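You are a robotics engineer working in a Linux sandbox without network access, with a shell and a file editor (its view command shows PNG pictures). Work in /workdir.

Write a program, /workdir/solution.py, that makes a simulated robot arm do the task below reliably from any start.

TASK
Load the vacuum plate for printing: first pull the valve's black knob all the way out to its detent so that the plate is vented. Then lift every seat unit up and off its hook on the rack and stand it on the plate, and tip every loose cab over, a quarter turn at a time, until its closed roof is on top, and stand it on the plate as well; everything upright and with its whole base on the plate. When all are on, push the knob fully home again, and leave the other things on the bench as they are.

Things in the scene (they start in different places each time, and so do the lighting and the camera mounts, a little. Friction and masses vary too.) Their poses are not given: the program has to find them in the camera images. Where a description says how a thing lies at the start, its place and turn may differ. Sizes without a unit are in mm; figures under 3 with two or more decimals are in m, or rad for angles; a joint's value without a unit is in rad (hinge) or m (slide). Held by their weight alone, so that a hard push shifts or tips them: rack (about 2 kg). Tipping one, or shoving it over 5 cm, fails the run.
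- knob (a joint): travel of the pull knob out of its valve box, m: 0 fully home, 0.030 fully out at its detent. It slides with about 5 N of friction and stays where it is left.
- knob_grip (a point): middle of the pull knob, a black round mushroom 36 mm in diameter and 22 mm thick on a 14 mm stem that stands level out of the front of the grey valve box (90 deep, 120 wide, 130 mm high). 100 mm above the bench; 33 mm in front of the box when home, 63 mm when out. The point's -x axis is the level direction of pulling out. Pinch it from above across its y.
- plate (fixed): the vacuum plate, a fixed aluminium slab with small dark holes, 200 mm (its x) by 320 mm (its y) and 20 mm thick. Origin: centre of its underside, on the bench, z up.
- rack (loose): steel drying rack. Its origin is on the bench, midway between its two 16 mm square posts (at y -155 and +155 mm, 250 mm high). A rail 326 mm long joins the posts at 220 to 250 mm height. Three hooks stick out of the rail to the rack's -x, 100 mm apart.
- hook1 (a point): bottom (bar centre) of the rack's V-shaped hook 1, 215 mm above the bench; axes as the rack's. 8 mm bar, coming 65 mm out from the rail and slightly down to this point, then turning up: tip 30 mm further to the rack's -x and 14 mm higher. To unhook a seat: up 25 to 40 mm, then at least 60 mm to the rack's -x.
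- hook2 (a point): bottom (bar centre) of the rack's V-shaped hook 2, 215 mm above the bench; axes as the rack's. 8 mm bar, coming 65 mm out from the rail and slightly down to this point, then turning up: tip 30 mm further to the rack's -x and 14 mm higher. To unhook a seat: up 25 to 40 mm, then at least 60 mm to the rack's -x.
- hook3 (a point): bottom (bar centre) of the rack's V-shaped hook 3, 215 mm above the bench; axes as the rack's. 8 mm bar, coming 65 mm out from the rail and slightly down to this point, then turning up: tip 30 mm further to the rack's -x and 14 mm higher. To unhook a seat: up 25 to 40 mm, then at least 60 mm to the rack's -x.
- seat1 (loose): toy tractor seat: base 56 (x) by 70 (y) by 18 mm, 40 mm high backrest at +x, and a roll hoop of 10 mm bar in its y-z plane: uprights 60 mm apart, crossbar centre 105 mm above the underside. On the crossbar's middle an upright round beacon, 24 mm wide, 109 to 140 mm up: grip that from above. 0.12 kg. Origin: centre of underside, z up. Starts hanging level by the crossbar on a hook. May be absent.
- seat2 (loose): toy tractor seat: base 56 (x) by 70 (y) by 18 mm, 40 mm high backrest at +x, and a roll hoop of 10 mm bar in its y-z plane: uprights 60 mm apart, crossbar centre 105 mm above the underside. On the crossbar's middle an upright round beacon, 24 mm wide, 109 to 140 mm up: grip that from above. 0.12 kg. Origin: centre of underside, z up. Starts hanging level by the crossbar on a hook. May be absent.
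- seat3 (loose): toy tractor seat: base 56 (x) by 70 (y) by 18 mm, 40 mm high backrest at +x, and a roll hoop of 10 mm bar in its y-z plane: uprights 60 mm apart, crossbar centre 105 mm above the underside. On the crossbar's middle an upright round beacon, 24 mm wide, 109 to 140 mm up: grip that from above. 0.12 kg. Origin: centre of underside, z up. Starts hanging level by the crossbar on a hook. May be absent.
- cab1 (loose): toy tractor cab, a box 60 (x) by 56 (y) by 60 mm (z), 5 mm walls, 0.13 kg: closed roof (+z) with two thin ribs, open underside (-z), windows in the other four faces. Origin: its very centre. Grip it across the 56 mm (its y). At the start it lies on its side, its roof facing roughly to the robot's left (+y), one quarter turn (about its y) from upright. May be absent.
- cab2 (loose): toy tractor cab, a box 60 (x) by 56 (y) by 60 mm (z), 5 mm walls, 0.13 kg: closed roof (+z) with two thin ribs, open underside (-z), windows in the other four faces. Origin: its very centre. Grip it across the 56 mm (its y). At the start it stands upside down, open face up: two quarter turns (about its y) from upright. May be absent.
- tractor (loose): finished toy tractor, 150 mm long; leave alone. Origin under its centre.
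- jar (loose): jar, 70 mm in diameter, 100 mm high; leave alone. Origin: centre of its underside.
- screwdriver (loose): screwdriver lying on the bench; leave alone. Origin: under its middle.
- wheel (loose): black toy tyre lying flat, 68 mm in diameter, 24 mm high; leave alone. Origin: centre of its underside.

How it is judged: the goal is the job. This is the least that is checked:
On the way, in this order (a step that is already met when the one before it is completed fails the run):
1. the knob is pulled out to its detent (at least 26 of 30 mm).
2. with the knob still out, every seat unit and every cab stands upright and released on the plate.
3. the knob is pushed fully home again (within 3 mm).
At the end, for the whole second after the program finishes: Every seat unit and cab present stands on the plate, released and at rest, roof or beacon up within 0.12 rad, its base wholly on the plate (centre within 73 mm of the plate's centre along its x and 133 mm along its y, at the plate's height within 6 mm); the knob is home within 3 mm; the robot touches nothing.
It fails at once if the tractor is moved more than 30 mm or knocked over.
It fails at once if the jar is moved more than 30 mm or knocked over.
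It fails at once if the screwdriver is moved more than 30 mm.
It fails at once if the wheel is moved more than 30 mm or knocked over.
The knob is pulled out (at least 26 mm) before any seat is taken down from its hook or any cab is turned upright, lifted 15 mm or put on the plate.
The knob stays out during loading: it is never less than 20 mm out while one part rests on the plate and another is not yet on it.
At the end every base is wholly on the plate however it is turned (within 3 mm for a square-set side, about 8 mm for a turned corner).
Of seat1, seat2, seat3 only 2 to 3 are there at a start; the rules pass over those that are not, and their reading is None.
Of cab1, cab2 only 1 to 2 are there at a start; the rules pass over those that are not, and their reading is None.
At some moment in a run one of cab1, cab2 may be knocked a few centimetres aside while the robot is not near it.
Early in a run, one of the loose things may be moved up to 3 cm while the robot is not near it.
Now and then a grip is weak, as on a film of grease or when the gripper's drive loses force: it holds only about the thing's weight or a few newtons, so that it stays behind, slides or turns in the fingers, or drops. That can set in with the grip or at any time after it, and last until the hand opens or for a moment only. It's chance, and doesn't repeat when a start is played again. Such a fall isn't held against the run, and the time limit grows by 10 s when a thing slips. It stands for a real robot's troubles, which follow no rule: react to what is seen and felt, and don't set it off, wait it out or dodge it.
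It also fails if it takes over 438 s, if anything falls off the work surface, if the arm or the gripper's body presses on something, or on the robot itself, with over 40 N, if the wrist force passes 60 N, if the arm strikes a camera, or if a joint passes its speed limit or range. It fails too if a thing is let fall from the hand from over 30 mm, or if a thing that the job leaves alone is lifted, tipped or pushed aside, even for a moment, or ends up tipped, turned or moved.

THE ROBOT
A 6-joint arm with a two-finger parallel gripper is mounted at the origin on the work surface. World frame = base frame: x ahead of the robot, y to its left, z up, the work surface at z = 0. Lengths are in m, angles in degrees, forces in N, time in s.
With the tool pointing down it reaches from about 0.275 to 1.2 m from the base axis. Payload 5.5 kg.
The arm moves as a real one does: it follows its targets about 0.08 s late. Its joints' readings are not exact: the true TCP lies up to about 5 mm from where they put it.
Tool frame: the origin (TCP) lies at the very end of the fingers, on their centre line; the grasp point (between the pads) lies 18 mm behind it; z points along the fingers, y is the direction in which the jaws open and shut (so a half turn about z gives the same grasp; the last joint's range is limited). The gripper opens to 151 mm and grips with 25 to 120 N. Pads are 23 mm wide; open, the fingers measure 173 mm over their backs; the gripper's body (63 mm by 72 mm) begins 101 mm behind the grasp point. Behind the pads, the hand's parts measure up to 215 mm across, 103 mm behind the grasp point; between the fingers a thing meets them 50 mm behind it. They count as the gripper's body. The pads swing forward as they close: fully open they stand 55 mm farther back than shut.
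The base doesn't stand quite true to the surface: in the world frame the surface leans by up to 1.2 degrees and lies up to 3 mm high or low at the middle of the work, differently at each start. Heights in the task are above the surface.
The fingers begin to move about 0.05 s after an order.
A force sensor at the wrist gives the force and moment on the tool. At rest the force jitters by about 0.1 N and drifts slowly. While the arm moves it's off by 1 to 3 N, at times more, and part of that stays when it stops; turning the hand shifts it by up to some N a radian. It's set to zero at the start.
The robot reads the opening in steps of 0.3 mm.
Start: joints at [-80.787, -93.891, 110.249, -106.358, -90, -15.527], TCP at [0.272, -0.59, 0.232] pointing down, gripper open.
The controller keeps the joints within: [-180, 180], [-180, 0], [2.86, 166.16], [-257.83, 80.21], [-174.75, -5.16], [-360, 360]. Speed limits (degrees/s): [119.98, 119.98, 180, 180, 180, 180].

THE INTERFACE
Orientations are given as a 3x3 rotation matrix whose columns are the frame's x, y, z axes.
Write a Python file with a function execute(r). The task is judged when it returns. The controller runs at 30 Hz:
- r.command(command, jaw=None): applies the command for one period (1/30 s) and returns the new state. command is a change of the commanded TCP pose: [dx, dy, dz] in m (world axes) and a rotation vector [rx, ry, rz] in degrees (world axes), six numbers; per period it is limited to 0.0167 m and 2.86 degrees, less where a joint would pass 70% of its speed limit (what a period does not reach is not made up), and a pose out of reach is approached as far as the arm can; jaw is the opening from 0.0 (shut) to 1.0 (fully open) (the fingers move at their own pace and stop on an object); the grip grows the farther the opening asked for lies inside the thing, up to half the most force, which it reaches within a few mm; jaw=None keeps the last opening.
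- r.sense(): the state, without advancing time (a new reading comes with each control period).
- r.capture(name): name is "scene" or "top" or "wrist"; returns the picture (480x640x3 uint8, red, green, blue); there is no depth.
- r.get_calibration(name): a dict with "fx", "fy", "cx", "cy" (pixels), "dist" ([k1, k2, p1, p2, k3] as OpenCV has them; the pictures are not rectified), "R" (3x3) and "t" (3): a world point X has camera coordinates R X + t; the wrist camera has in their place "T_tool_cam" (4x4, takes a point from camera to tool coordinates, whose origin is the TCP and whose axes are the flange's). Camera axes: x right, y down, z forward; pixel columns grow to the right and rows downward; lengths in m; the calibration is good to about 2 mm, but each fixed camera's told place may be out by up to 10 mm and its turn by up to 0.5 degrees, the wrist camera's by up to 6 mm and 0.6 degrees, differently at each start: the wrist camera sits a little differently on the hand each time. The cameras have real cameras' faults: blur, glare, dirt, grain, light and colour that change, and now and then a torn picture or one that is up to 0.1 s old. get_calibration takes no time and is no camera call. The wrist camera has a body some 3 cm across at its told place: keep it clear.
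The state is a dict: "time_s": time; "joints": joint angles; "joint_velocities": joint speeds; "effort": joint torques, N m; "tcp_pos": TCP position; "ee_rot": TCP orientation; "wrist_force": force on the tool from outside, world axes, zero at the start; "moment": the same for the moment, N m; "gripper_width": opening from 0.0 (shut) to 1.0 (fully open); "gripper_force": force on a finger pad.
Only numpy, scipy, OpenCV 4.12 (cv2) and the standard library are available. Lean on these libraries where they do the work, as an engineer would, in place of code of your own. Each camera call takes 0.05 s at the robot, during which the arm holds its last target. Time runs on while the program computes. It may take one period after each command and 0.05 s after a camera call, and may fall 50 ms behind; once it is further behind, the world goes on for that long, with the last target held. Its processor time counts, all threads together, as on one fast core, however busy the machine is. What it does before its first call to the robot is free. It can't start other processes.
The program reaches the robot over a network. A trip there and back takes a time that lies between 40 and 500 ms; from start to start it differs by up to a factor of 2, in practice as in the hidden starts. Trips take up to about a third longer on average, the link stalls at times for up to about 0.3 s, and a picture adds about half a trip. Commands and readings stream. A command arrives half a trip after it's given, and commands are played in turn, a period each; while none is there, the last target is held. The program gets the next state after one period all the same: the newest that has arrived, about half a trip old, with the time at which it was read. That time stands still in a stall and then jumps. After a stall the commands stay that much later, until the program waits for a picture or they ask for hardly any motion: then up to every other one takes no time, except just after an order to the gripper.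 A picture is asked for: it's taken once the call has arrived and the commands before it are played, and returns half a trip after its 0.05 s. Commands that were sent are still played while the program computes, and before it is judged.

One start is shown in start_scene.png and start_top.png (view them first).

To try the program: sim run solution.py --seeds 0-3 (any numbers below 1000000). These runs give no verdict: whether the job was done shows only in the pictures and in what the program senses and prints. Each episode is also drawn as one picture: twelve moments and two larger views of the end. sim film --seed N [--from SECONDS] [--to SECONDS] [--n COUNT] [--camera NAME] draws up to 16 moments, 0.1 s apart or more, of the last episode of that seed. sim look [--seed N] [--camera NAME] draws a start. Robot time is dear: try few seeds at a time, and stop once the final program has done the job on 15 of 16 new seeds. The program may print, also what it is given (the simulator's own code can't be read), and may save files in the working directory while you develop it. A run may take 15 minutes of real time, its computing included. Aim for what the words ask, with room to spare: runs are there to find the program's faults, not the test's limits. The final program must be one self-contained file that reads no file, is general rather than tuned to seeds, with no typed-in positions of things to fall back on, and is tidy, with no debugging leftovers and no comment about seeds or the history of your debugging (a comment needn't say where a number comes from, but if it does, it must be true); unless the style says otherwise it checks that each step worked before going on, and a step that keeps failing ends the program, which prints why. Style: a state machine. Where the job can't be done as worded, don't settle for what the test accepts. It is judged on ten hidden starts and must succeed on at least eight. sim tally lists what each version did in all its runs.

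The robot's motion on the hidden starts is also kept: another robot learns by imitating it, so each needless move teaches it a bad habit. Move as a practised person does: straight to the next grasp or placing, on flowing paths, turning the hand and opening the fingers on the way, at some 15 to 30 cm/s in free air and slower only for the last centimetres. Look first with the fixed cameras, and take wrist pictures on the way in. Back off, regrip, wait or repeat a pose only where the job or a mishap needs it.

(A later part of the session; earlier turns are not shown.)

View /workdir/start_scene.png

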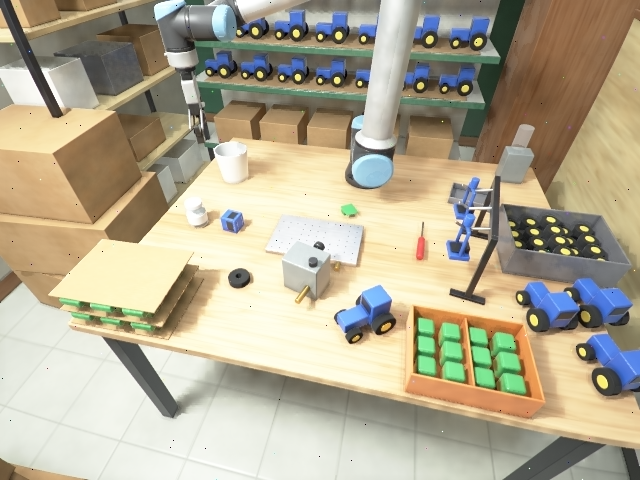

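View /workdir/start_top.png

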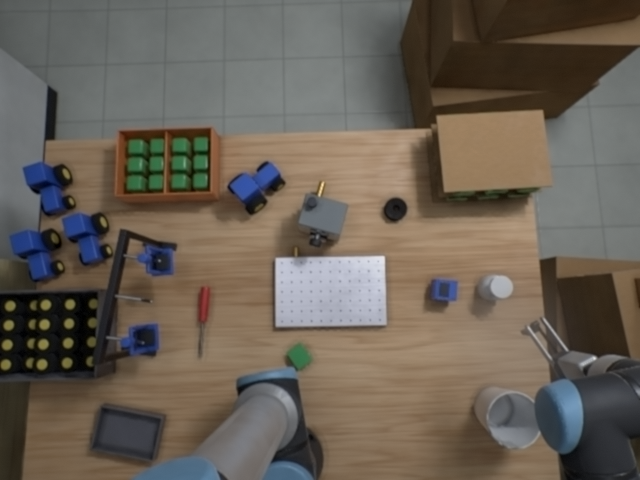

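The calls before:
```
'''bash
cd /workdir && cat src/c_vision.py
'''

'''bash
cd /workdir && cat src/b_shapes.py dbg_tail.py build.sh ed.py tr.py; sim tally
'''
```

```text


# ---------------------------------------------------------------- estimation

class Belief:
    """Kalman filter over small corrections to poses.

    A pose is a chain: a tuple of fixed 4x4 matrices and joints. A joint is a slice of the filter's
    state that holds a correction along and about x, y and z.
    """

    def __init__(self):
        self.mean, self.cov = np.zeros(0), np.zeros((0, 0))

    def joint(self, mm=(0, 0, 0), deg=(0, 0, 0)):
        self.mean, self.cov = np.pad(self.mean, (0, 6)), np.pad(self.cov, (0, 6))
        return self.reset(slice(len(self.mean) - 6, len(self.mean)), mm, deg)

    def reset(self, joint, mm, deg=(0, 0, 0)):
        """Forget a joint's correction and give it these standard deviations."""
        self.mean, self.cov = self.mean.copy(), self.cov.copy()
        self.mean[joint] = self.cov[joint] = self.cov[:, joint] = 0
        self.cov[joint, joint] = np.diag(np.r_[np.multiply(mm, MM), np.multiply(deg, DEG)] ** 2)
        return joint

    def loosen(self, joint, mm, deg):
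        self.cov = self.cov.copy()
        self.cov[joint, joint] += np.diag(np.r_[np.multiply(mm, MM), np.multiply(deg, DEG)] ** 2)

    def unroll(self, chain):
        """The pose at the end of a chain, and each joint with the pose at which it acts."""
        pose, joints = np.eye(4), []
        for item in chain:
            if isinstance(item, slice):
                pose = pose @ shift(self.mean[item][:3]) @ turn(self.mean[item][3:])
                joints.append((item, pose))
            else:
                pose = pose @ item
        return pose, joints

    def pose(self, chain):
        return self.unroll(chain)[0]

    def correct(self, view, matches, prior, slack):
        """One robust Gauss-Newton step from a prior (mean, covariance) on a picture's matches."""
        camera, camera_joints = self.unroll(view.chain)
        rows, errors = [], []
        for chain, points, normals, pixels, sigma in matches:
            pose, joints = self.unroll(chain)
            points = apply(pose, points)
            seen = apply(inv(camera), points) @ view.matrix.T
            guess = seen[:, :2] / seen[:, 2:]
            error = ((pixels - guess) * normals).sum(1)
            slope = np.c_[normals, -(guess * normals).sum(1)] / seen[:, 2:] @ view.matrix @ camera[:3, :3].T
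            jacobian = np.zeros((len(points), len(self.mean)))
            for sign, group in ((1, joints), (-1, camera_joints)):
                for joint, at in group:
                    twists = np.c_[slope @ at[:3, :3], np.cross(points - at[:3, 3], slope) @ at[:3, :3]]
                    jacobian[:, joint] += sign * twists
            weight = 1 / (sigma * (1 + (error / slack) ** 2))
            rows.append(jacobian * weight[:, None])
            errors.append(error * weight)
        jacobian, (mean, cov) = np.vstack(rows), prior
        error = np.concatenate(errors) + jacobian @ (self.mean - mean)
        used = np.flatnonzero(np.abs(jacobian).sum(0) * cov.diagonal())
        jacobian = jacobian[:, used]
        information = jacobian.T @ jacobian
        gain = cov[:, used] @ inv(np.eye(len(used)) + information @ cov[np.ix_(used, used)])
        self.mean = mean + gain @ (jacobian.T @ error)
        self.cov = cov - gain @ information @ cov[used]
        self.cov = (self.cov + self.cov.T) / 2


class Body:
    """A shape whose pose is a chain."""

    def __init__(self, belief, shape, chain=()):
        self.belief, self.shape, self.chain = belief, shape, chain

    @cached_property
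    def joint(self):
        return self.belief.joint()

    @property
    def pose(self):
        return self.belief.pose(self.chain)

    @property
    def centre(self):
        return apply(self.pose, self.shape.centre)

    def rest_at(self, pose, mm=(8, 8, 0), deg=(0, 0, 5)):
        """Forget what was known and start from a rough pose, loose about the shape's centre."""
        pivot = shift(apply(pose, self.shape.centre))
        self.chain = (pivot, self.belief.reset(self.joint, mm, deg), inv(pivot) @ pose)
        return self


# ---------------------------------------------------------------- pictures

def ramp(value, low, high):
    return np.clip((value - low) / (high - low), 0, 1)


def sample(image, pixels):
    """Values of an image at a two-dimensional array of pixels; zero outside."""
    return cv2.remap(image, pixels.astype(np.float32), None, cv2.INTER_LINEAR)


class View:
    """An undistorted picture, its camera's chain, and maps of its colours."""

    def __init__(self, belief, image, calibration, chain, wrist):
        self.belief, self.chain, self.wrist = belief, chain, wrist
        c = calibration
        self.matrix = np.array([[c["fx"], 0, c["cx"]], [0, c["fy"], c["cy"]], [0, 0, 1]])
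        if np.any(c["dist"]):
            image = cv2.undistort(image, self.matrix, np.asarray(c["dist"], float))
        self.image = cv2.GaussianBlur(image.astype(np.float32), (0, 0), 0.8)
        self.free = np.ones(image.shape[:2], np.uint8)
        self.last_evidence = None, None

    @property
    def pose(self):
        return self.belief.pose(self.chain)

    def project(self, points):
        seen = apply(inv(self.pose), points) @ self.matrix.T
        return seen[..., :2] / np.maximum(seen[..., 2:], 0.01)

    def rays(self, pixels):
        return np.c_[pixels, np.ones(len(pixels))] @ (self.pose[:3, :3] @ inv(self.matrix)).T

    def at_height(self, pixels, height):
        eye, rays = self.pose[:3, 3], self.rays(pixels)
        return eye + rays * (height - eye[2]) / rays[:, 2:]

    def blank(self, mask, pieces, border):
        for piece in pieces:
            outline = cv2.convexHull(self.project(piece.corners).clip(-9999, 9999).round().astype(np.int32))
            cv2.fillConvexPoly(mask, outline, 0)
            cv2.polylines(mask, [outline], True, 0, 2 * border + 1)

    def is_free(self, pixels):
        return sample(self.free, pixels[None])[0] > 0

    @cached_property
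    def level(self):
        return float(np.median(self.image[::8, ::8, 1][self.free[::8, ::8] > 0])) + 1

    @cached_property
    def colours(self):
        """How blue, grey and black each pixel is (0 to 1), judged against the bench's wood."""
        red, green, blue = cv2.split(cv2.log(self.image + 0.06 * self.level + 1))
        warmth, blueness = red - blue, blue - green
        sparse = np.s_[140:400:4, 100:540:4] if not self.wrist else np.s_[:300:4, ::4]
        usual = warmth[sparse][self.free[sparse] > 0]
        wood = (np.abs(warmth[sparse] - np.percentile(usual, 70)) < 0.05) & (self.free[sparse] > 0)
        wood_warmth, wood_blueness, wood_light = (np.median(m[sparse][wood]) for m in (warmth, blueness, green))
        is_blue = ramp(blueness - wood_blueness / 2, 0.19, 0.35) * ramp(wood_warmth - warmth, 0.3, 0.5)
        not_wood = np.maximum(ramp(wood_warmth - warmth, 0.13, 0.30), ramp(wood_light - green, 0.7, 1.1))
        is_grey = not_wood * (1 - is_blue) * (1 - ramp(green - np.maximum(red, blue), 0.15, 0.3))
        return {BLUE: is_blue, GREY: is_grey, BLACK: is_grey * ramp(wood_light - green, 0.3, 0.7),
                WHITE: is_grey * ramp(green - wood_light, -0.4, -0.1)}

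    @cached_property
    def votes(self):
        """Maps for and against each colour, and (under its negative) against it outside an outline."""
        blue, grey, black, white = (self.colours[colour] for colour in (BLUE, GREY, BLACK, WHITE))
        votes = {NOTHING: np.ones_like(blue), BLUE: 2 * blue - 1, GREY: 2 * grey - 1, PANEL: 2 * grey - 1,
                 BLACK: grey + black - 1, WHITE: grey + white - 1,
                 -BLUE: -blue, -GREY: -grey - blue, -BLACK: -grey - blue, -WHITE: -white}
        if not self.wrist:  # from afar the colours of a small part run together
            votes[BLUE] = votes[PANEL] = np.minimum(3 * blue + 0.8 * grey - 1, 1)
        return votes

    def known(self, ignore):
        """Mask of the pixels that show neither the robot nor some bodies."""
        mask = self.free.copy()
        for body in ignore:
            self.blank(mask, moved(body.shape, body.pose), 3)
        return mask

    def evidence(self, ignore):
        """The votes, with none where the robot or some bodies are."""
        key = tuple(body.pose.round(3).tobytes() for body in ignore)
        if key != self.last_evidence[0]:
            known = self.known(ignore)
            self.last_evidence = key, {colour: values * known for colour, values in self.votes.items()}
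        return self.last_evidence[1]

    @cached_property
    def spots(self):
        """Centres of the small dark spots."""
        grey = cv2.cvtColor(self.image, cv2.COLOR_RGB2GRAY)
        surround = cv2.morphologyEx(grey, cv2.MORPH_CLOSE, np.ones((11, 11)))
        depth = (surround - grey) / (surround + 8)
        peaks = (depth == cv2.dilate(depth, np.ones((7, 7)))) & (depth > 0.12) & (self.free > 0)
        pixels = np.argwhere(peaks[5:-5, 5:-5])[:, ::-1] + 5
        window = np.array(list(product(range(-4, 5), repeat=2)))
        patches = depth[pixels[:, 1:] + window[:, 1], pixels[:, :1] + window[:, 0]]
        weights = np.maximum(patches - patches.max(1, keepdims=True) / 2, 0)
        alone = weights[:, np.abs(window).max(1) == 4].sum(1) == 0
        return (pixels + weights @ window / weights.sum(1, keepdims=True))[alone]


Probes = namedtuple("Probes", "points colours areas")
Find = namedtuple("Find", "score pose quality seen")


def probes_of(shape, eye, count, play):
    """Points all over a shape as seen from an eye, by colour, and a ring some play outside it."""
    sight = shape.centre - eye
    axes = np.linalg.svd([sight])[2][1:]
    rays = shape.corners - eye
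    flat = rays @ axes.T * (sight @ sight / (rays @ sight))[:, None]
    low, high = flat.min(0) - 12 * MM - play, flat.max(0) + 12 * MM + play
    step = np.sqrt(np.prod(high - low) / count)
    cells = np.stack(np.meshgrid(*[np.arange(a, b, step) for a, b in zip(low, high)]), -1)
    rays = sight + cells.reshape(-1, 2) @ axes
    depth, piece = (a.reshape(cells.shape[:2]) for a in shape.trace(eye, rays))
    inner = round(play / step)
    close, nearest = (-maximum_filter(-depth, 2 * n + 1) for n in (inner, inner + max(1, round(10 * MM / step))))
    colours = np.where(piece >= 0, shape.colours[piece], -shape.colours[0]).ravel()
    depth = np.where(piece >= 0, depth, np.where(np.isfinite(close), np.inf, nearest)).ravel()
    keep = np.isfinite(depth)
    colours = colours[keep]
    ring_weight = 1 if shape.colours[0] == BLUE else shape.alone * (colours > 0).sum() / max(1, (colours < 0).sum())
    return Probes(eye + rays[keep] * depth[keep, None], colours, step * step * np.where(colours > 0, 1, ring_weight))


def sweep(view, maps, probes, pose, offsets):
    """For each offset of a pose, the area over which the picture agrees with sets of probes.

    All sets but the first stand for things that may be absent: they never count against a pose.
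    """
    camera = view.matrix @ inv(view.pose)[:3]
    moves = (offsets @ camera[:, :3].T).astype(np.float32)
    totals = np.zeros((len(probes), len(offsets)))
    for total, (points, colours, areas) in zip(totals, probes):
        points = apply(camera, apply(pose, points)).astype(np.float32)
        for colour in np.unique(colours):
            u, v, w = (moves[:, i:i + 1] + points[colours == colour, i] for i in range(3))
            total += cv2.remap(maps[colour], u / w, v / w, cv2.INTER_LINEAR) @ areas[colours == colour]
    return totals[0] + totals[1:].clip(0).sum(0)


def search(view, shapes, poses, radius, step, ignore=(), count=500):
    """Slide each of some poses over the bench; return the one that suits the picture best."""
    offsets, maps, eye = around(radius, step), view.evidence(ignore), view.pose[:3, 3]
    best = None
    for pose in poses:
        probes = [probes_of(shape, apply(inv(pose), eye), count, step / 2 + 2 * MM) for shape in shapes]
        scores = sweep(view, maps, probes, pose, offsets)
        if best is None or scores.max() > best[0]:
            best = scores.max(), shift(offsets[scores.argmax()]) @ pose, probes
    score, pose, probes = best
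    points, colours, areas = (np.concatenate(column) for column in zip(*probes))
    whole = areas @ (colours > 0)
    seen = areas @ ((colours > 0) * sample(maps[NOTHING], view.project(apply(pose, points))[None])[0])
    return Find(score, pose, score / max(seen, 0.3 * whole), seen / whole)


def spun(pose, degrees, pivot=None):
    """A pose turned about the vertical by each of some angles."""
    pivot = shift(pose[:3, 3] if pivot is None else pivot)
    return [pivot @ turn(Z * angle * DEG) @ inv(pivot) @ pose for angle in degrees]


def scan(view, shapes, degrees, xs, ys, ignore=(), keep=1, count=200):
    """The likeliest poses of upright shapes anywhere in a part of the bench."""
    step = 12 * MM
    xs, ys = np.arange(*xs, step), np.arange(*ys, step)
    offsets, maps, poses = grid(xs, ys), view.evidence(ignore), spun(np.eye(4), degrees)
    probes = [probes_of(shape, shape.centre + Z, count, step) for shape in shapes]
    scores = np.array([sweep(view, maps, probes, pose, offsets) for pose in poses])
    scores = scores.reshape(len(poses), len(xs), len(ys))
    peaks = np.argwhere(scores == maximum_filter(scores, 5))
    peaks = peaks[np.argsort(-scores[tuple(peaks.T)])[:keep]]
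    return [shift((xs[i], ys[j], 0)) @ poses[k] for k, i, j in peaks]


# ---------------------------------------------------------------- fitting models to edges

Outline = namedtuple("Outline", "chain points normals blue_side sigma")


def image_normals(view, points, tangents):
    along = view.project(points + tangents * MM) - view.project(points)
    return along[:, ::-1] * (1, -1) / (norm(along, axis=1, keepdims=True) + 1e-9)


def first_hits(view, pixels, bodies):
    """Depth and colour of what the models put at some pixels, and which piece of which body."""
    eye, rays = view.pose[:3, 3], view.rays(pixels)
    depths, colours, owners = [], [], []
    for number, body in enumerate(bodies):
        local = inv(body.pose)
        depth, piece = body.shape.trace(apply(local, eye), rays @ local[:3, :3].T)
        depths.append(depth), colours.append(body.shape.colours[piece])
        owners.append(np.where(piece < 0, -1, piece + 100 * number))
    nearest = np.argmin(depths, axis=0), np.arange(len(pixels))
    return tuple(np.array(values)[nearest] for values in (depths, colours, owners))


def outline_of(view, body, others):
    """The points on a body's edges that should show in a picture.

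    A face seen at a grazing angle mirrors its surroundings, so it counts as background.
    """
    pose, edges = body.pose, body.shape.edges
    sight = apply(inv(pose), view.pose[:3, 3]) - edges.points
    sight /= norm(sight, axis=1, keepdims=True)
    left, right = ((sight * side).sum(1) > (0.5 if body.shape is CAB else 0.2) for side in (edges.left, edges.right))
    points, is_blue = apply(pose, edges.points), body.shape.colours[0] == BLUE
    pixels = view.project(points)
    keep = (left != right) | (left & right & (body.shape is VALVE))
    keep = np.flatnonzero(keep & ((points[:, 2] > 15 * MM) | is_blue) & view.is_free(pixels))
    keep = keep[np.unique(np.c_[pixels[keep] // 4, edges.pieces[keep]], axis=0, return_index=True)[1]]
    if not len(keep):
        return Outline(body.chain, np.zeros((0, 3)), np.zeros((0, 2)), np.zeros(0), 1.0)
    points, pixels = points[keep], pixels[keep]
    normals = image_normals(view, points, edges.tangents[keep] @ pose[:3, :3].T)
    bodies = [body] + [other for other in others if other is not body]
    depth, colours, owners = (values.reshape(3, -1) for values in first_hits(
        view, np.vstack([pixels, pixels + 2 * normals, pixels - 2 * normals]), bodies))
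    own, blue_side = owners[1:] == edges.pieces[keep], 1.0 * (colours[1] == BLUE) - (colours[2] == BLUE)
    shows = (depth[0] > apply(inv(view.pose), points)[:, 2] - 4 * MM) & own.any(0)
    if body.shape is VALVE:  # grey is bluer than wood
        blue_side = np.where((colours[1:] == NOTHING).any(0), 1.0 * own[0] - own[1], 0)
    if is_blue:
        shows &= (blue_side != 0) | (own.all(0) & (body.shape is CAB))
    sigma = (0.8 if view.wrist else 2.0) * np.sqrt(max(1, shows.sum() / 30))
    return Outline(body.chain, edges.points[keep][shows], normals[shows], blue_side[shows], sigma)


def edge_strength(view, pixels, normals, blue_side, reach):
    """Strength of the edge at each step along the normals through some pixels."""
    steps = np.arange(-reach - 2, reach + 3)
    line = pixels[:, None] + steps[:, None] * normals[:, None]
    along = (normals[:, ::-1] * (1, -1))[:, None]
    profile = sum(sample(view.image, line + k * along) for k in (-1.5, 0, 1.5)) / 3
    change = profile[:, 2:] - profile[:, :-2]
    bluer = (change @ (-0.6, -0.3, 0.9)) * blue_side[:, None]
    strength = norm(change, axis=2) / 1.7
    strength = np.where(blue_side[:, None] != 0, np.sqrt(strength * np.maximum(bluer, 0)), strength)
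    return strength / (profile.mean((1, 2))[:, None] + 0.2 * view.level + 3)


def match_edges(view, outline, reach):
    """Pair outline points with the best edge near each; also tell how well they agree, 0 to 1."""
    pixels = view.project(apply(view.belief.pose(outline.chain), outline.points))
    strength = edge_strength(view, pixels, outline.normals, outline.blue_side, reach)
    before, here, after = strength[:, :-2], strength[:, 1:-1], strength[:, 2:]
    steps = np.arange(-reach, reach + 1)
    merit = here * (here >= before) * (here > after) * np.exp(-(steps / reach) ** 2)
    best = np.arange(len(pixels)), merit.argmax(1)
    before, here, after = before[best], here[best], after[best]
    offset = steps[best[1]] + (after - before) / np.maximum(2 * (2 * here - before - after), 1e-6)
    good = (merit[best] > 0) & (here > 0.04)
    found = pixels + offset[:, None] * outline.normals
    sigma = outline.sigma / ramp(here[good], 0, 0.15)
    match = outline.chain, outline.points[good], outline.normals[good], found[good], sigma
    return match, np.mean(good * np.exp(-(offset / 2) ** 2))


def match_holes(view, plate, reach):
    """Pair the plate's holes with dark spots, by the shift on which most of them agree."""
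    pixels = view.project(apply(plate.pose, PLATE_HOLES))
    inside = view.is_free(pixels)
    pixels, holes = pixels[inside], PLATE_HOLES[inside]
    if min(len(pixels), len(view.spots)) < 8:
        return []
    distance, nearest = cKDTree(view.spots).query(pixels)
    offsets, near = view.spots[nearest] - pixels, distance < reach
    agree = (norm(offsets[:, None] - offsets, axis=2) < min(reach, 3)) & near & near[:, None]
    good = agree[agree.sum(1).argmax()]
    if good.sum() < 8:
        return []
    return [(plate.chain, holes[good], np.tile(axis, (good.sum(), 1)), view.spots[nearest[good]], 0.4)
            for axis in np.eye(2)]


def steer(view, body, pose, prior):
    """Move the belief's mean so that a body appears where a search has found it."""
    points = np.array(list(product(*zip(body.shape.low, body.shape.high))))
    pixels = view.project(apply(pose, points))
    matches = [(body.chain, points, np.tile(axis, (8, 1)), pixels, 3.0) for axis in np.eye(2)]
    view.belief.correct(view, matches, (view.belief.mean, prior[1]), np.inf)


def refine(view, outlines, reaches, prior, plate=None):
    """Update the belief from outlines and the plate's holes; return each outline's support."""
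    belief = view.belief
    usable = [len(outline.points) >= 8 for outline in outlines]
    for reach in reaches:
        matches = [match_edges(view, o, reach)[0] for o, ok in zip(outlines, usable) if ok]
        matches += match_holes(view, plate, 1.5 * reach) if plate else []
        for _ in range(2 if matches else 0):
            belief.correct(view, matches, prior, 0.6 * reach)
    return [match_edges(view, o, 3)[1] if ok else 0.0 for o, ok in zip(outlines, usable)]


def calibrate_on_fingers(view, tool, opening):
    """Correct the wrist camera's mount from where the fingertips appear; tell if that worked."""
    belief = view.belief
    points, tangents = finger_edges(opening)
    pose = belief.pose(tool)
    normals = image_normals(view, apply(pose, points), tangents @ pose[:3, :3].T)
    light = cv2.log(cv2.GaussianBlur(view.image, (0, 0), 1.2).mean(2) + 0.2 * view.level)
    slope = np.dstack([cv2.Sobel(light, cv2.CV_32F, 1, 0), cv2.Sobel(light, cv2.CV_32F, 0, 1)]) / 8
    ticks = np.arange(-10, 10.1, 0.8) * MM
    errors = np.array(list(product(ticks, ticks, ticks[2:-2:2])))
    pixels = view.project(apply(pose, points + errors[:, None]))
    scores = np.sqrt(np.minimum(np.abs((sample(slope, pixels) * normals).sum(2)), 0.12)).mean(1)
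    prior = belief.mean, belief.cov
    belief.correct(view, [(tool, points, normals, pixels[scores.argmax()], 1.0)], prior, np.inf)
    outline = Outline(tool, points, normals, np.zeros(len(points)), 1.0)
    for reach in (4, 3, 2):
        match, support = match_edges(view, outline, reach)
        belief.correct(view, [match], prior, 0.6 * reach)
    if support < 0.6:
        belief.mean, belief.cov = prior
    return support >= 0.6
```

```text


# ---------------------------------------------------------------- shape models (figures in mm)

NOTHING, BLUE, GREY, BLACK, WHITE, PANEL = range(6)  # a PANEL is a grey patch on a blue part
Piece = namedtuple("Piece", "corners colour")
Edges = namedtuple("Edges", "points tangents left right pieces")


def block(x, y, z, colour):
    return Piece(np.array(list(product(x, y, z))) * MM, colour)


def rod(start, end, radius, colour, sides=12):
    start, end = np.array(start, float), np.array(end, float)
    _, _, axes = np.linalg.svd([end - start])
    angles = np.arange(sides) * 2 * np.pi / sides
    rim = radius * (np.outer(np.cos(angles), axes[1]) + np.outer(np.sin(angles), axes[2]))
    return Piece(np.vstack([start + rim, end + rim]) * MM, colour)


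def merged(*pieces):
    """The convex hull of several pieces."""
    return Piece(np.vstack([piece.corners for piece in pieces]), pieces[0].colour)


class Shape:
    """A union of coloured convex pieces; `alone` says how much bare wood to expect around it."""

    def __init__(self, *pieces, alone=1.0):
        self.pieces, self.alone = pieces, alone
        self.hulls = [ConvexHull(piece.corners) for piece in pieces]
        planes = [np.unique(hull.equations.round(6), axis=0) for hull in self.hulls]
        self.planes = np.vstack(planes).astype(np.float32)
        self.firsts = np.cumsum([0] + [len(p) for p in planes[:-1]])
        self.colours = np.array([piece.colour for piece in pieces] + [NOTHING])
        self.corners = np.vstack([piece.corners for piece in pieces])
        self.low, self.high = self.corners.min(0), self.corners.max(0)
        self.centre = (self.low + self.high) / 2

    @cached_property
    def edges(self):
        """Points along the edges, each with its tangent and the normals of its two faces."""
        rows = []
        for index, hull in enumerate(self.hulls):
            normals, size = hull.equations[:, :3], np.ptp(hull.points, axis=0)
            facing = normals * (size < MM) if size.min() < MM else normals  # a thin panel has no sides
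            for face, k in product(range(len(normals)), range(3)):
                other = hull.neighbors[face, k]
                if face < other and normals[face] @ normals[other] < 0.9999:
                    a, b = hull.points[np.delete(hull.simplices[face], k)]
                    count = round(norm(b - a) / (4 * MM))
                    rows += [(a + (b - a) * (i + 0.5) / count, (b - a) / norm(b - a),
                              facing[face], facing[other], index) for i in range(count)]
        return Edges(*map(np.array, zip(*rows)))

    def trace(self, eye, rays):
        """Where rays first hit (in ray lengths), and which piece: inf and -1 for a miss."""
        slope = self.planes[:, :3] @ rays.T.astype(np.float32)
        slope[slope == 0] = 1e-9
        t = -(self.planes @ np.append(eye, 1).astype(np.float32))[:, None] / slope
        enter = np.maximum.reduceat(np.where(slope < 0, t, 0), self.firsts)
        leave = np.minimum.reduceat(np.where(slope > 0, t, np.inf), self.firsts)
        enter[enter >= leave] = np.inf
        depth = enter.min(0)
        return depth, np.where(np.isfinite(depth), enter.argmin(0), -1)

    def distance(self, points):
        """Distance from points to the shape, on the low side near its corners."""
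        heights = self.planes[:, :3] @ points.T.astype(np.float32) + self.planes[:, 3:]
        outside = norm(points - np.clip(points, self.low, self.high), axis=1)
        faces = np.maximum.reduceat(heights, self.firsts).min(0)
        return np.where(outside > 0, np.maximum(faces, outside), faces)


def moved(shape, pose):
    return [Piece(apply(pose, piece.corners), piece.colour) for piece in shape.pieces]


PLATE_HALF, PLATE_TOP = np.array([100, 160]) * MM, 20 * MM
PLATE = Shape(block((-100, 100), (-160, 160), (0, 20), GREY))
PLATE_HOLES = grid(np.arange(-3, 4) * 28 * MM, np.arange(-5, 6) * 28 * MM, PLATE_TOP)

KNOB_HOME, KNOB_TRAVEL, KNOB_WIDTH = np.array([-78, 0, 100]) * MM, 30 * MM, 36 * MM
KNOB = Shape(merged(rod((-8, 0, 0), (8, 0, 0), 18, BLACK, 24), rod((-11, 0, 0), (11, 0, 0), 15, BLACK, 24)))
VALVE = Shape(block((-44, 44), (-59, 59), (0, 129), GREY))
VALVE_FITTINGS = Shape(rod((20, 35, 130), (20, 35, 150), 14, GREY),
                       rod((-45, 0, 100), (-49, 0, 100), 26, GREY),
                       rod((-45, 0, 50), (-60, 0, 50), 24, GREY))

HOOKS = [np.array([-65, y, 215]) * MM for y in (-100, 0, 100)]
RACK = Shape(block((-8, 8), (-163, 163), (220, 250), GREY),
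             *[block((-8, 8), (y - 8, y + 8), (0, 220), GREY) for y in (-155, 155)],
             *[block((-60, 60), (y - 10, y + 10), (0, 10), GREY) for y in (-155, 155)],
             *[rod(end, (-65, y, 215), 4, GREY, 6)
               for y in (-100, 0, 100) for end in ((0, y, 232), (-95, y, 229))])

BEACON_WIDTH, CROSSBAR, HANGING_HEIGHT = 24 * MM, 105 * MM, 119 * MM
SEAT = Shape(block((-28, 28), (-35, 35), (0, 18), BLUE),
             block((-22, 22), (-22, 22), (18, 24), PANEL),
             block((16, 24), (-20, 20), (18, 56), PANEL),
             rod((0, -30, 18), (0, -30, 107), 5, BLUE),
             rod((0, 30, 18), (0, 30, 107), 5, BLUE),
             rod((0, -33, 105), (0, 33, 105), 5, BLUE),
             rod((0, 0, 109), (0, 0, 140), 12, BLUE, 20))

CAB_HALF = np.array([30, 28, 30]) * MM
CAB = Shape(block((-30, 30), (-28, 28), (-30, 30), BLUE),
            *[block((s * 30, s * 30.3), (-20, 20), (-7, 19), PANEL) for s in (-1, 1)],
            *[block((-22, 22), (s * 28, s * 28.3), (-7, 19), PANEL) for s in (-1, 1)])

JAR = Shape(rod((0, 0, 0), (0, 0, 100), 35, WHITE))
WHEEL = Shape(rod((0, 0, 0), (0, 0, 24), 34, BLACK))
for model in (PLATE, KNOB, VALVE, SEAT, CAB):
    model.edges

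# The gripper: each finger rides on a parallelogram of links.
FULL_OPENING, FINGER_LINK, FINGER_THICKNESS = 151 * MM, 80 * MM, 10.5 * MM


def pad_retreat(opening):
    """How far behind the TCP the fingertips stand at an opening."""
    return FINGER_LINK * (1 - np.sqrt(1 - (0.009 + opening / 2 / FINGER_LINK) ** 2))


def hand_pieces(opening):
    """What the wrist camera sees of the hand, in the tool frame."""
    half, back = opening / 2 / MM, pad_retreat(opening) / MM
    pieces = [block((-20, 20), (-38, 38), (-165, -137), GREY)]
    for s in (-1, 1):
        pieces.append(block((-12, 12), (s * half, s * (half + 11)), (-back - 40, -back), GREY))
        for y, z, radius, x in ((25, -50, 10, 16), (12, -44, 5, 13), (19, -52, 7, 8)):
            ends = ((s * y, z - 80), (s * (y + half), z - back))
            pieces.append(merged(*[rod((-x, *end), (x, *end), radius, GREY) for end in ends]))
    return pieces


def finger_edges(opening):
    """Points on the fingertips' outline as the wrist camera sees it, and their tangents."""
    half, back = opening / 2, pad_retreat(opening)
    rows = []
    for s in (-1, 1):
        rows += [((12 * MM, s * (half + y * MM), -back), Y) for y in np.arange(2, 9.5, 1.0)]
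        rows += [((12 * MM, s * (half + FINGER_THICKNESS), -back - z * MM), Z) for z in range(5, 29, 3)]
        rows += [((x * MM, s * half, -back), X) for x in np.arange(1, 11, 1.2)]
    return tuple(map(np.array, zip(*rows)))


def balls(start, end, radius, count):
    return np.c_[np.linspace(start, end, count), np.full(count, radius)] * MM


def hand_balls(opening):
    """Balls (x, y, z, radius) that cover the hand and its camera, in the tool frame."""
    half, back = opening / 2 / MM, pad_retreat(opening) / MM
    rows = [balls((81, -21, -221), (81, -21, -240), 27, 2), balls((50, -12, -235), (50, -12, -235), 28, 1),
            balls((0, 0, -215), (0, 0, -400), 52, 5)]
    for s in (-1, 1):
        rows += [balls((0, s * 12, -145), (0, s * 12, -180), 37, 2)]
        for x in (-7, 7):
            rows += [balls((x, s * (half + 5), -back - 5), (x, s * (half + 5), -back - 40), 6, 4),
                     balls((x, s * (half + 23), -back - 50), (x, s * 23, -130), 12, 5)]
    return np.vstack(rows)


# Balls that cover the arm, by link: shoulder and upper arm, forearm, wrist.
ARM_BALLS = {1: np.vstack([balls((613, 0, 176), (0, 0, 176), 70, 8), balls((613, 0, 0), (613, 0, 180), 100, 3)]),
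             2: balls((571, 0, 39), (0, 0, 39), 60, 9),
             3: balls((0, -70, 0), (0, 0, 0), 65, 2),
             4: balls((0, 60, 0), (0, 0, 0), 62, 2)}
SEAT_BALLS = np.vstack([balls((x, -25, 10), (x, 25, 10), 14, 3) for x in (-18, 18)]
                       + [balls((0, y, 35), (0, y, 103), 8, 5) for y in (-30, 30)]
                       + [balls((19, -14, 46), (19, 14, 46), 11, 2), balls((0, 0, 125), (0, 0, 125), 15, 1)])
CAB_BALLS = np.array([(*corner, 15) for corner in product((-18, 0, 18), (-16, 16), (-18, 0, 18))]) * MM

# The bench's rim, where stock is kept that the cameras are not asked about.
RIM = Shape(block((-300, 185), (-900, -250), (0, 160), GREY), block((715, 1200), (-900, -425), (0, 145), GREY))

# Space that the hand needs over the knob, and that a seat needs in front of its hook.
KNOB_SPACE = Shape(block((-125, -55), (-62, 62), (105, 300), GREY))
UNHOOK_SPACE = Shape(block((-108, 0), (-40, 40), (-70, 60), GREY))

import pickle as _pk, hashlib as _h, time as _t, traceback as _tb
class _Rec:
    def __init__(s,r): s.r=r;s.pics=[];s.log=[];s.cal={n:r.get_calibration(n) for n in('top','scene','wrist')}
    def get_calibration(s,n): return s.cal[n]
    def sense(s): x=s.r.sense();s.log.append(('s',x));return x
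    def command(s,c,j=None): x=s.r.command(c,j);s.log.append(('c',x,c,j));return x
    def capture(s,n): x=s.r.capture(n);s.log.append(('p',n,x));return x
import io as _io
_G={id(v):k for k,v in list(globals().items()) if isinstance(v,Shape) or (isinstance(v,type) and v.__module__==Job.__module__)}
class _P(_pk.Pickler):
    def persistent_id(s,o): return _G.get(id(o))
def _snap(o):
    b=_io.BytesIO();_P(b).dump(o);return b.getvalue()
class _Job(Job):
    def __init__(s,r):
        super().__init__(r);s.shots=[];look=s.arm.look
        def spy(name):
            v=look(name);img=[x for x in r.log[-6:] if x[0]=='p'][-1][2]
            s.shots.append(dict(n=len(s.shots),state=s.now,t=s.arm.state['time_s'],cam=name,img=cv2.imencode('.png',img,[cv2.IMWRITE_PNG_COMPRESSION,1])[1] if 0 else img,q=s.arm.measured,w=s.arm.width,goal=s.knob_goal,before=_snap((s.scene,s.part,s.in_hand))));return v
        s.arm.look=spy
    def enter(s,state):
        s.now=state.__name__;s.scene.q=[];s.scene.support=[];s.slip=[];s.lowered=[];s.arm.log=[];t=s.arm.state['time_s']
        try: return state()
        finally:
            f=lambda v,k=1:' '.join('%.2f'%(k*x) if x is not None else 'None' for x in v)
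            for x in s.shots:
                if 'after' not in x:
                    x['after']=_snap((s.scene,s.part,s.in_hand));_pk.dump(x,open(s.name[:-4]+'_%02d.shot'%x['n'],'wb'))
            L=np.array(s.arm.log[-1]) if s.arm.log else []
            print('%5.1f %-9s'%(t,state.__name__),'sup',f(s.scene.support),'| q',[(a,float(b)) for a,b in s.scene.q] if s.scene.q and isinstance(s.scene.q[0],tuple) else f(s.scene.q),'|',f(s.slip,1000),f(s.lowered,1000),'g%.0f'%s.arm.state['gripper_force'],flush=True)
            s.logs.append((state.__name__,s.arm.log))
def execute(r):
    r=_Rec(r);j=_Job(r);j.logs=[]
    name='/workdir/d/run_%s.pkl'%_h.md5(r.cal['top']['t'].tobytes()).hexdigest()[:4];print(name);j.name=name
    import glob,os
    for f in glob.glob(name[:-4]+'_*'): os.remove(f)
    try: j.run()
    except Exception: print(_tb.format_exc())
    finally:
        _pk.dump((r.cal,[x for x in r.log if x[0]!='p'],j.logs,len(j.shots)),open(name,'wb'))
cat src/[a-z]_*.py > solution.py; cat solution.py dbg_tail.py > dbg.py
def sub(f,a,b):
    f='src/'+f;s=open(f).read();assert a in s,a;open(f,'w').write(s.replace(a,b))
def between(f,a,b,new):
    f='src/'+f;s=open(f).read();i=s.index(a);j=s.index(b,i) if b else len(s);open(f,'w').write(s[:i]+new+s[j:])
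A,B,V,D,P,M,J='a_geometry.py b_shapes.py c_vision.py d_scene.py e_plan.py f_arm.py g_job.py'.split()
import pickle,numpy as np,sys,solution as S
from scipy.signal import find_peaks
np.set_printoptions(precision=1,suppress=True,linewidth=200)
cal,log,logs,_=pickle.load(open(f'd/run_{sys.argv[1]}.pkl','rb'))
t=np.array([x[1]['time_s'] for x in log]);F=np.array([np.linalg.norm(x[1]['wrist_force']) for x in log])
print([(round(float(t[i]),1),round(F[i])) for i in find_peaks(F,height=12,distance=25)[0]])
for a,b in zip(sys.argv[2::2],sys.argv[3::2]):
  for x in [x for x in log if float(a)<x[1]['time_s']<float(b)][::3]:
    s=x[1];T=np.eye(4);T[:3,:3]=s['ee_rot'];T[:3,3]=s['tcp_pos'];c=S.hand_coordinates(T)
    print('%.2f'%s['time_s'],c[:3]*1000,np.degrees(c[3:5]),s['wrist_force'],'w%.1f g%.1f'%(s['gripper_width']*151,s['gripper_force']))
  print()
version 1, cap.py: 2 runs, on seeds 0-1; peak wrist force 0 N, highest fall 0 mm, largest shift of a thing to be left alone 0 mm
version 2, cap.py: 10 runs, on seeds 2-11; peak wrist force 0 N, highest fall 0 mm, largest shift of a thing to be left alone 0 mm
version 3, ex.py: 1 runs, on seeds 10; peak wrist force 61 N, highest fall 0 mm, largest shift of a thing to be left alone 0 mm
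version 4, ex.py: 1 runs, on seeds 10; peak wrist force 13 N, highest fall 0 mm, largest shift of a thing to be left alone 0 mm
version 5, cap.py: 24 runs, on seeds 12-35; peak wrist force 0 N, highest fall 0 mm, largest shift of a thing to be left alone 0 mm
version 6, dbg.py: 1 runs, on seeds 10; peak wrist force 25 N, highest fall 0 mm, largest shift of a thing to be left alone 0 mm
version 7, dbg.py: 1 runs, on seeds 10; peak wrist force 30 N, highest fall 0 mm, largest shift of a thing to be left alone 0 mm
version 8, dbg.py: 1 runs, on seeds 10; peak wrist force 31 N, highest fall 0 mm, largest shift of a thing to be left alone 0 mm
version 9, dbg.py: 3 runs, on seeds 2-3,10; peak wrist force 35 N, highest fall 0 mm, largest shift of a thing to be left alone 0 mm
version 10, dbg.py: 4 runs, on seeds 40-43; peak wrist force 59 N, highest fall 3 mm, largest shift of a thing to be left alone 0 mm
The program as it stands hasn't run.
```

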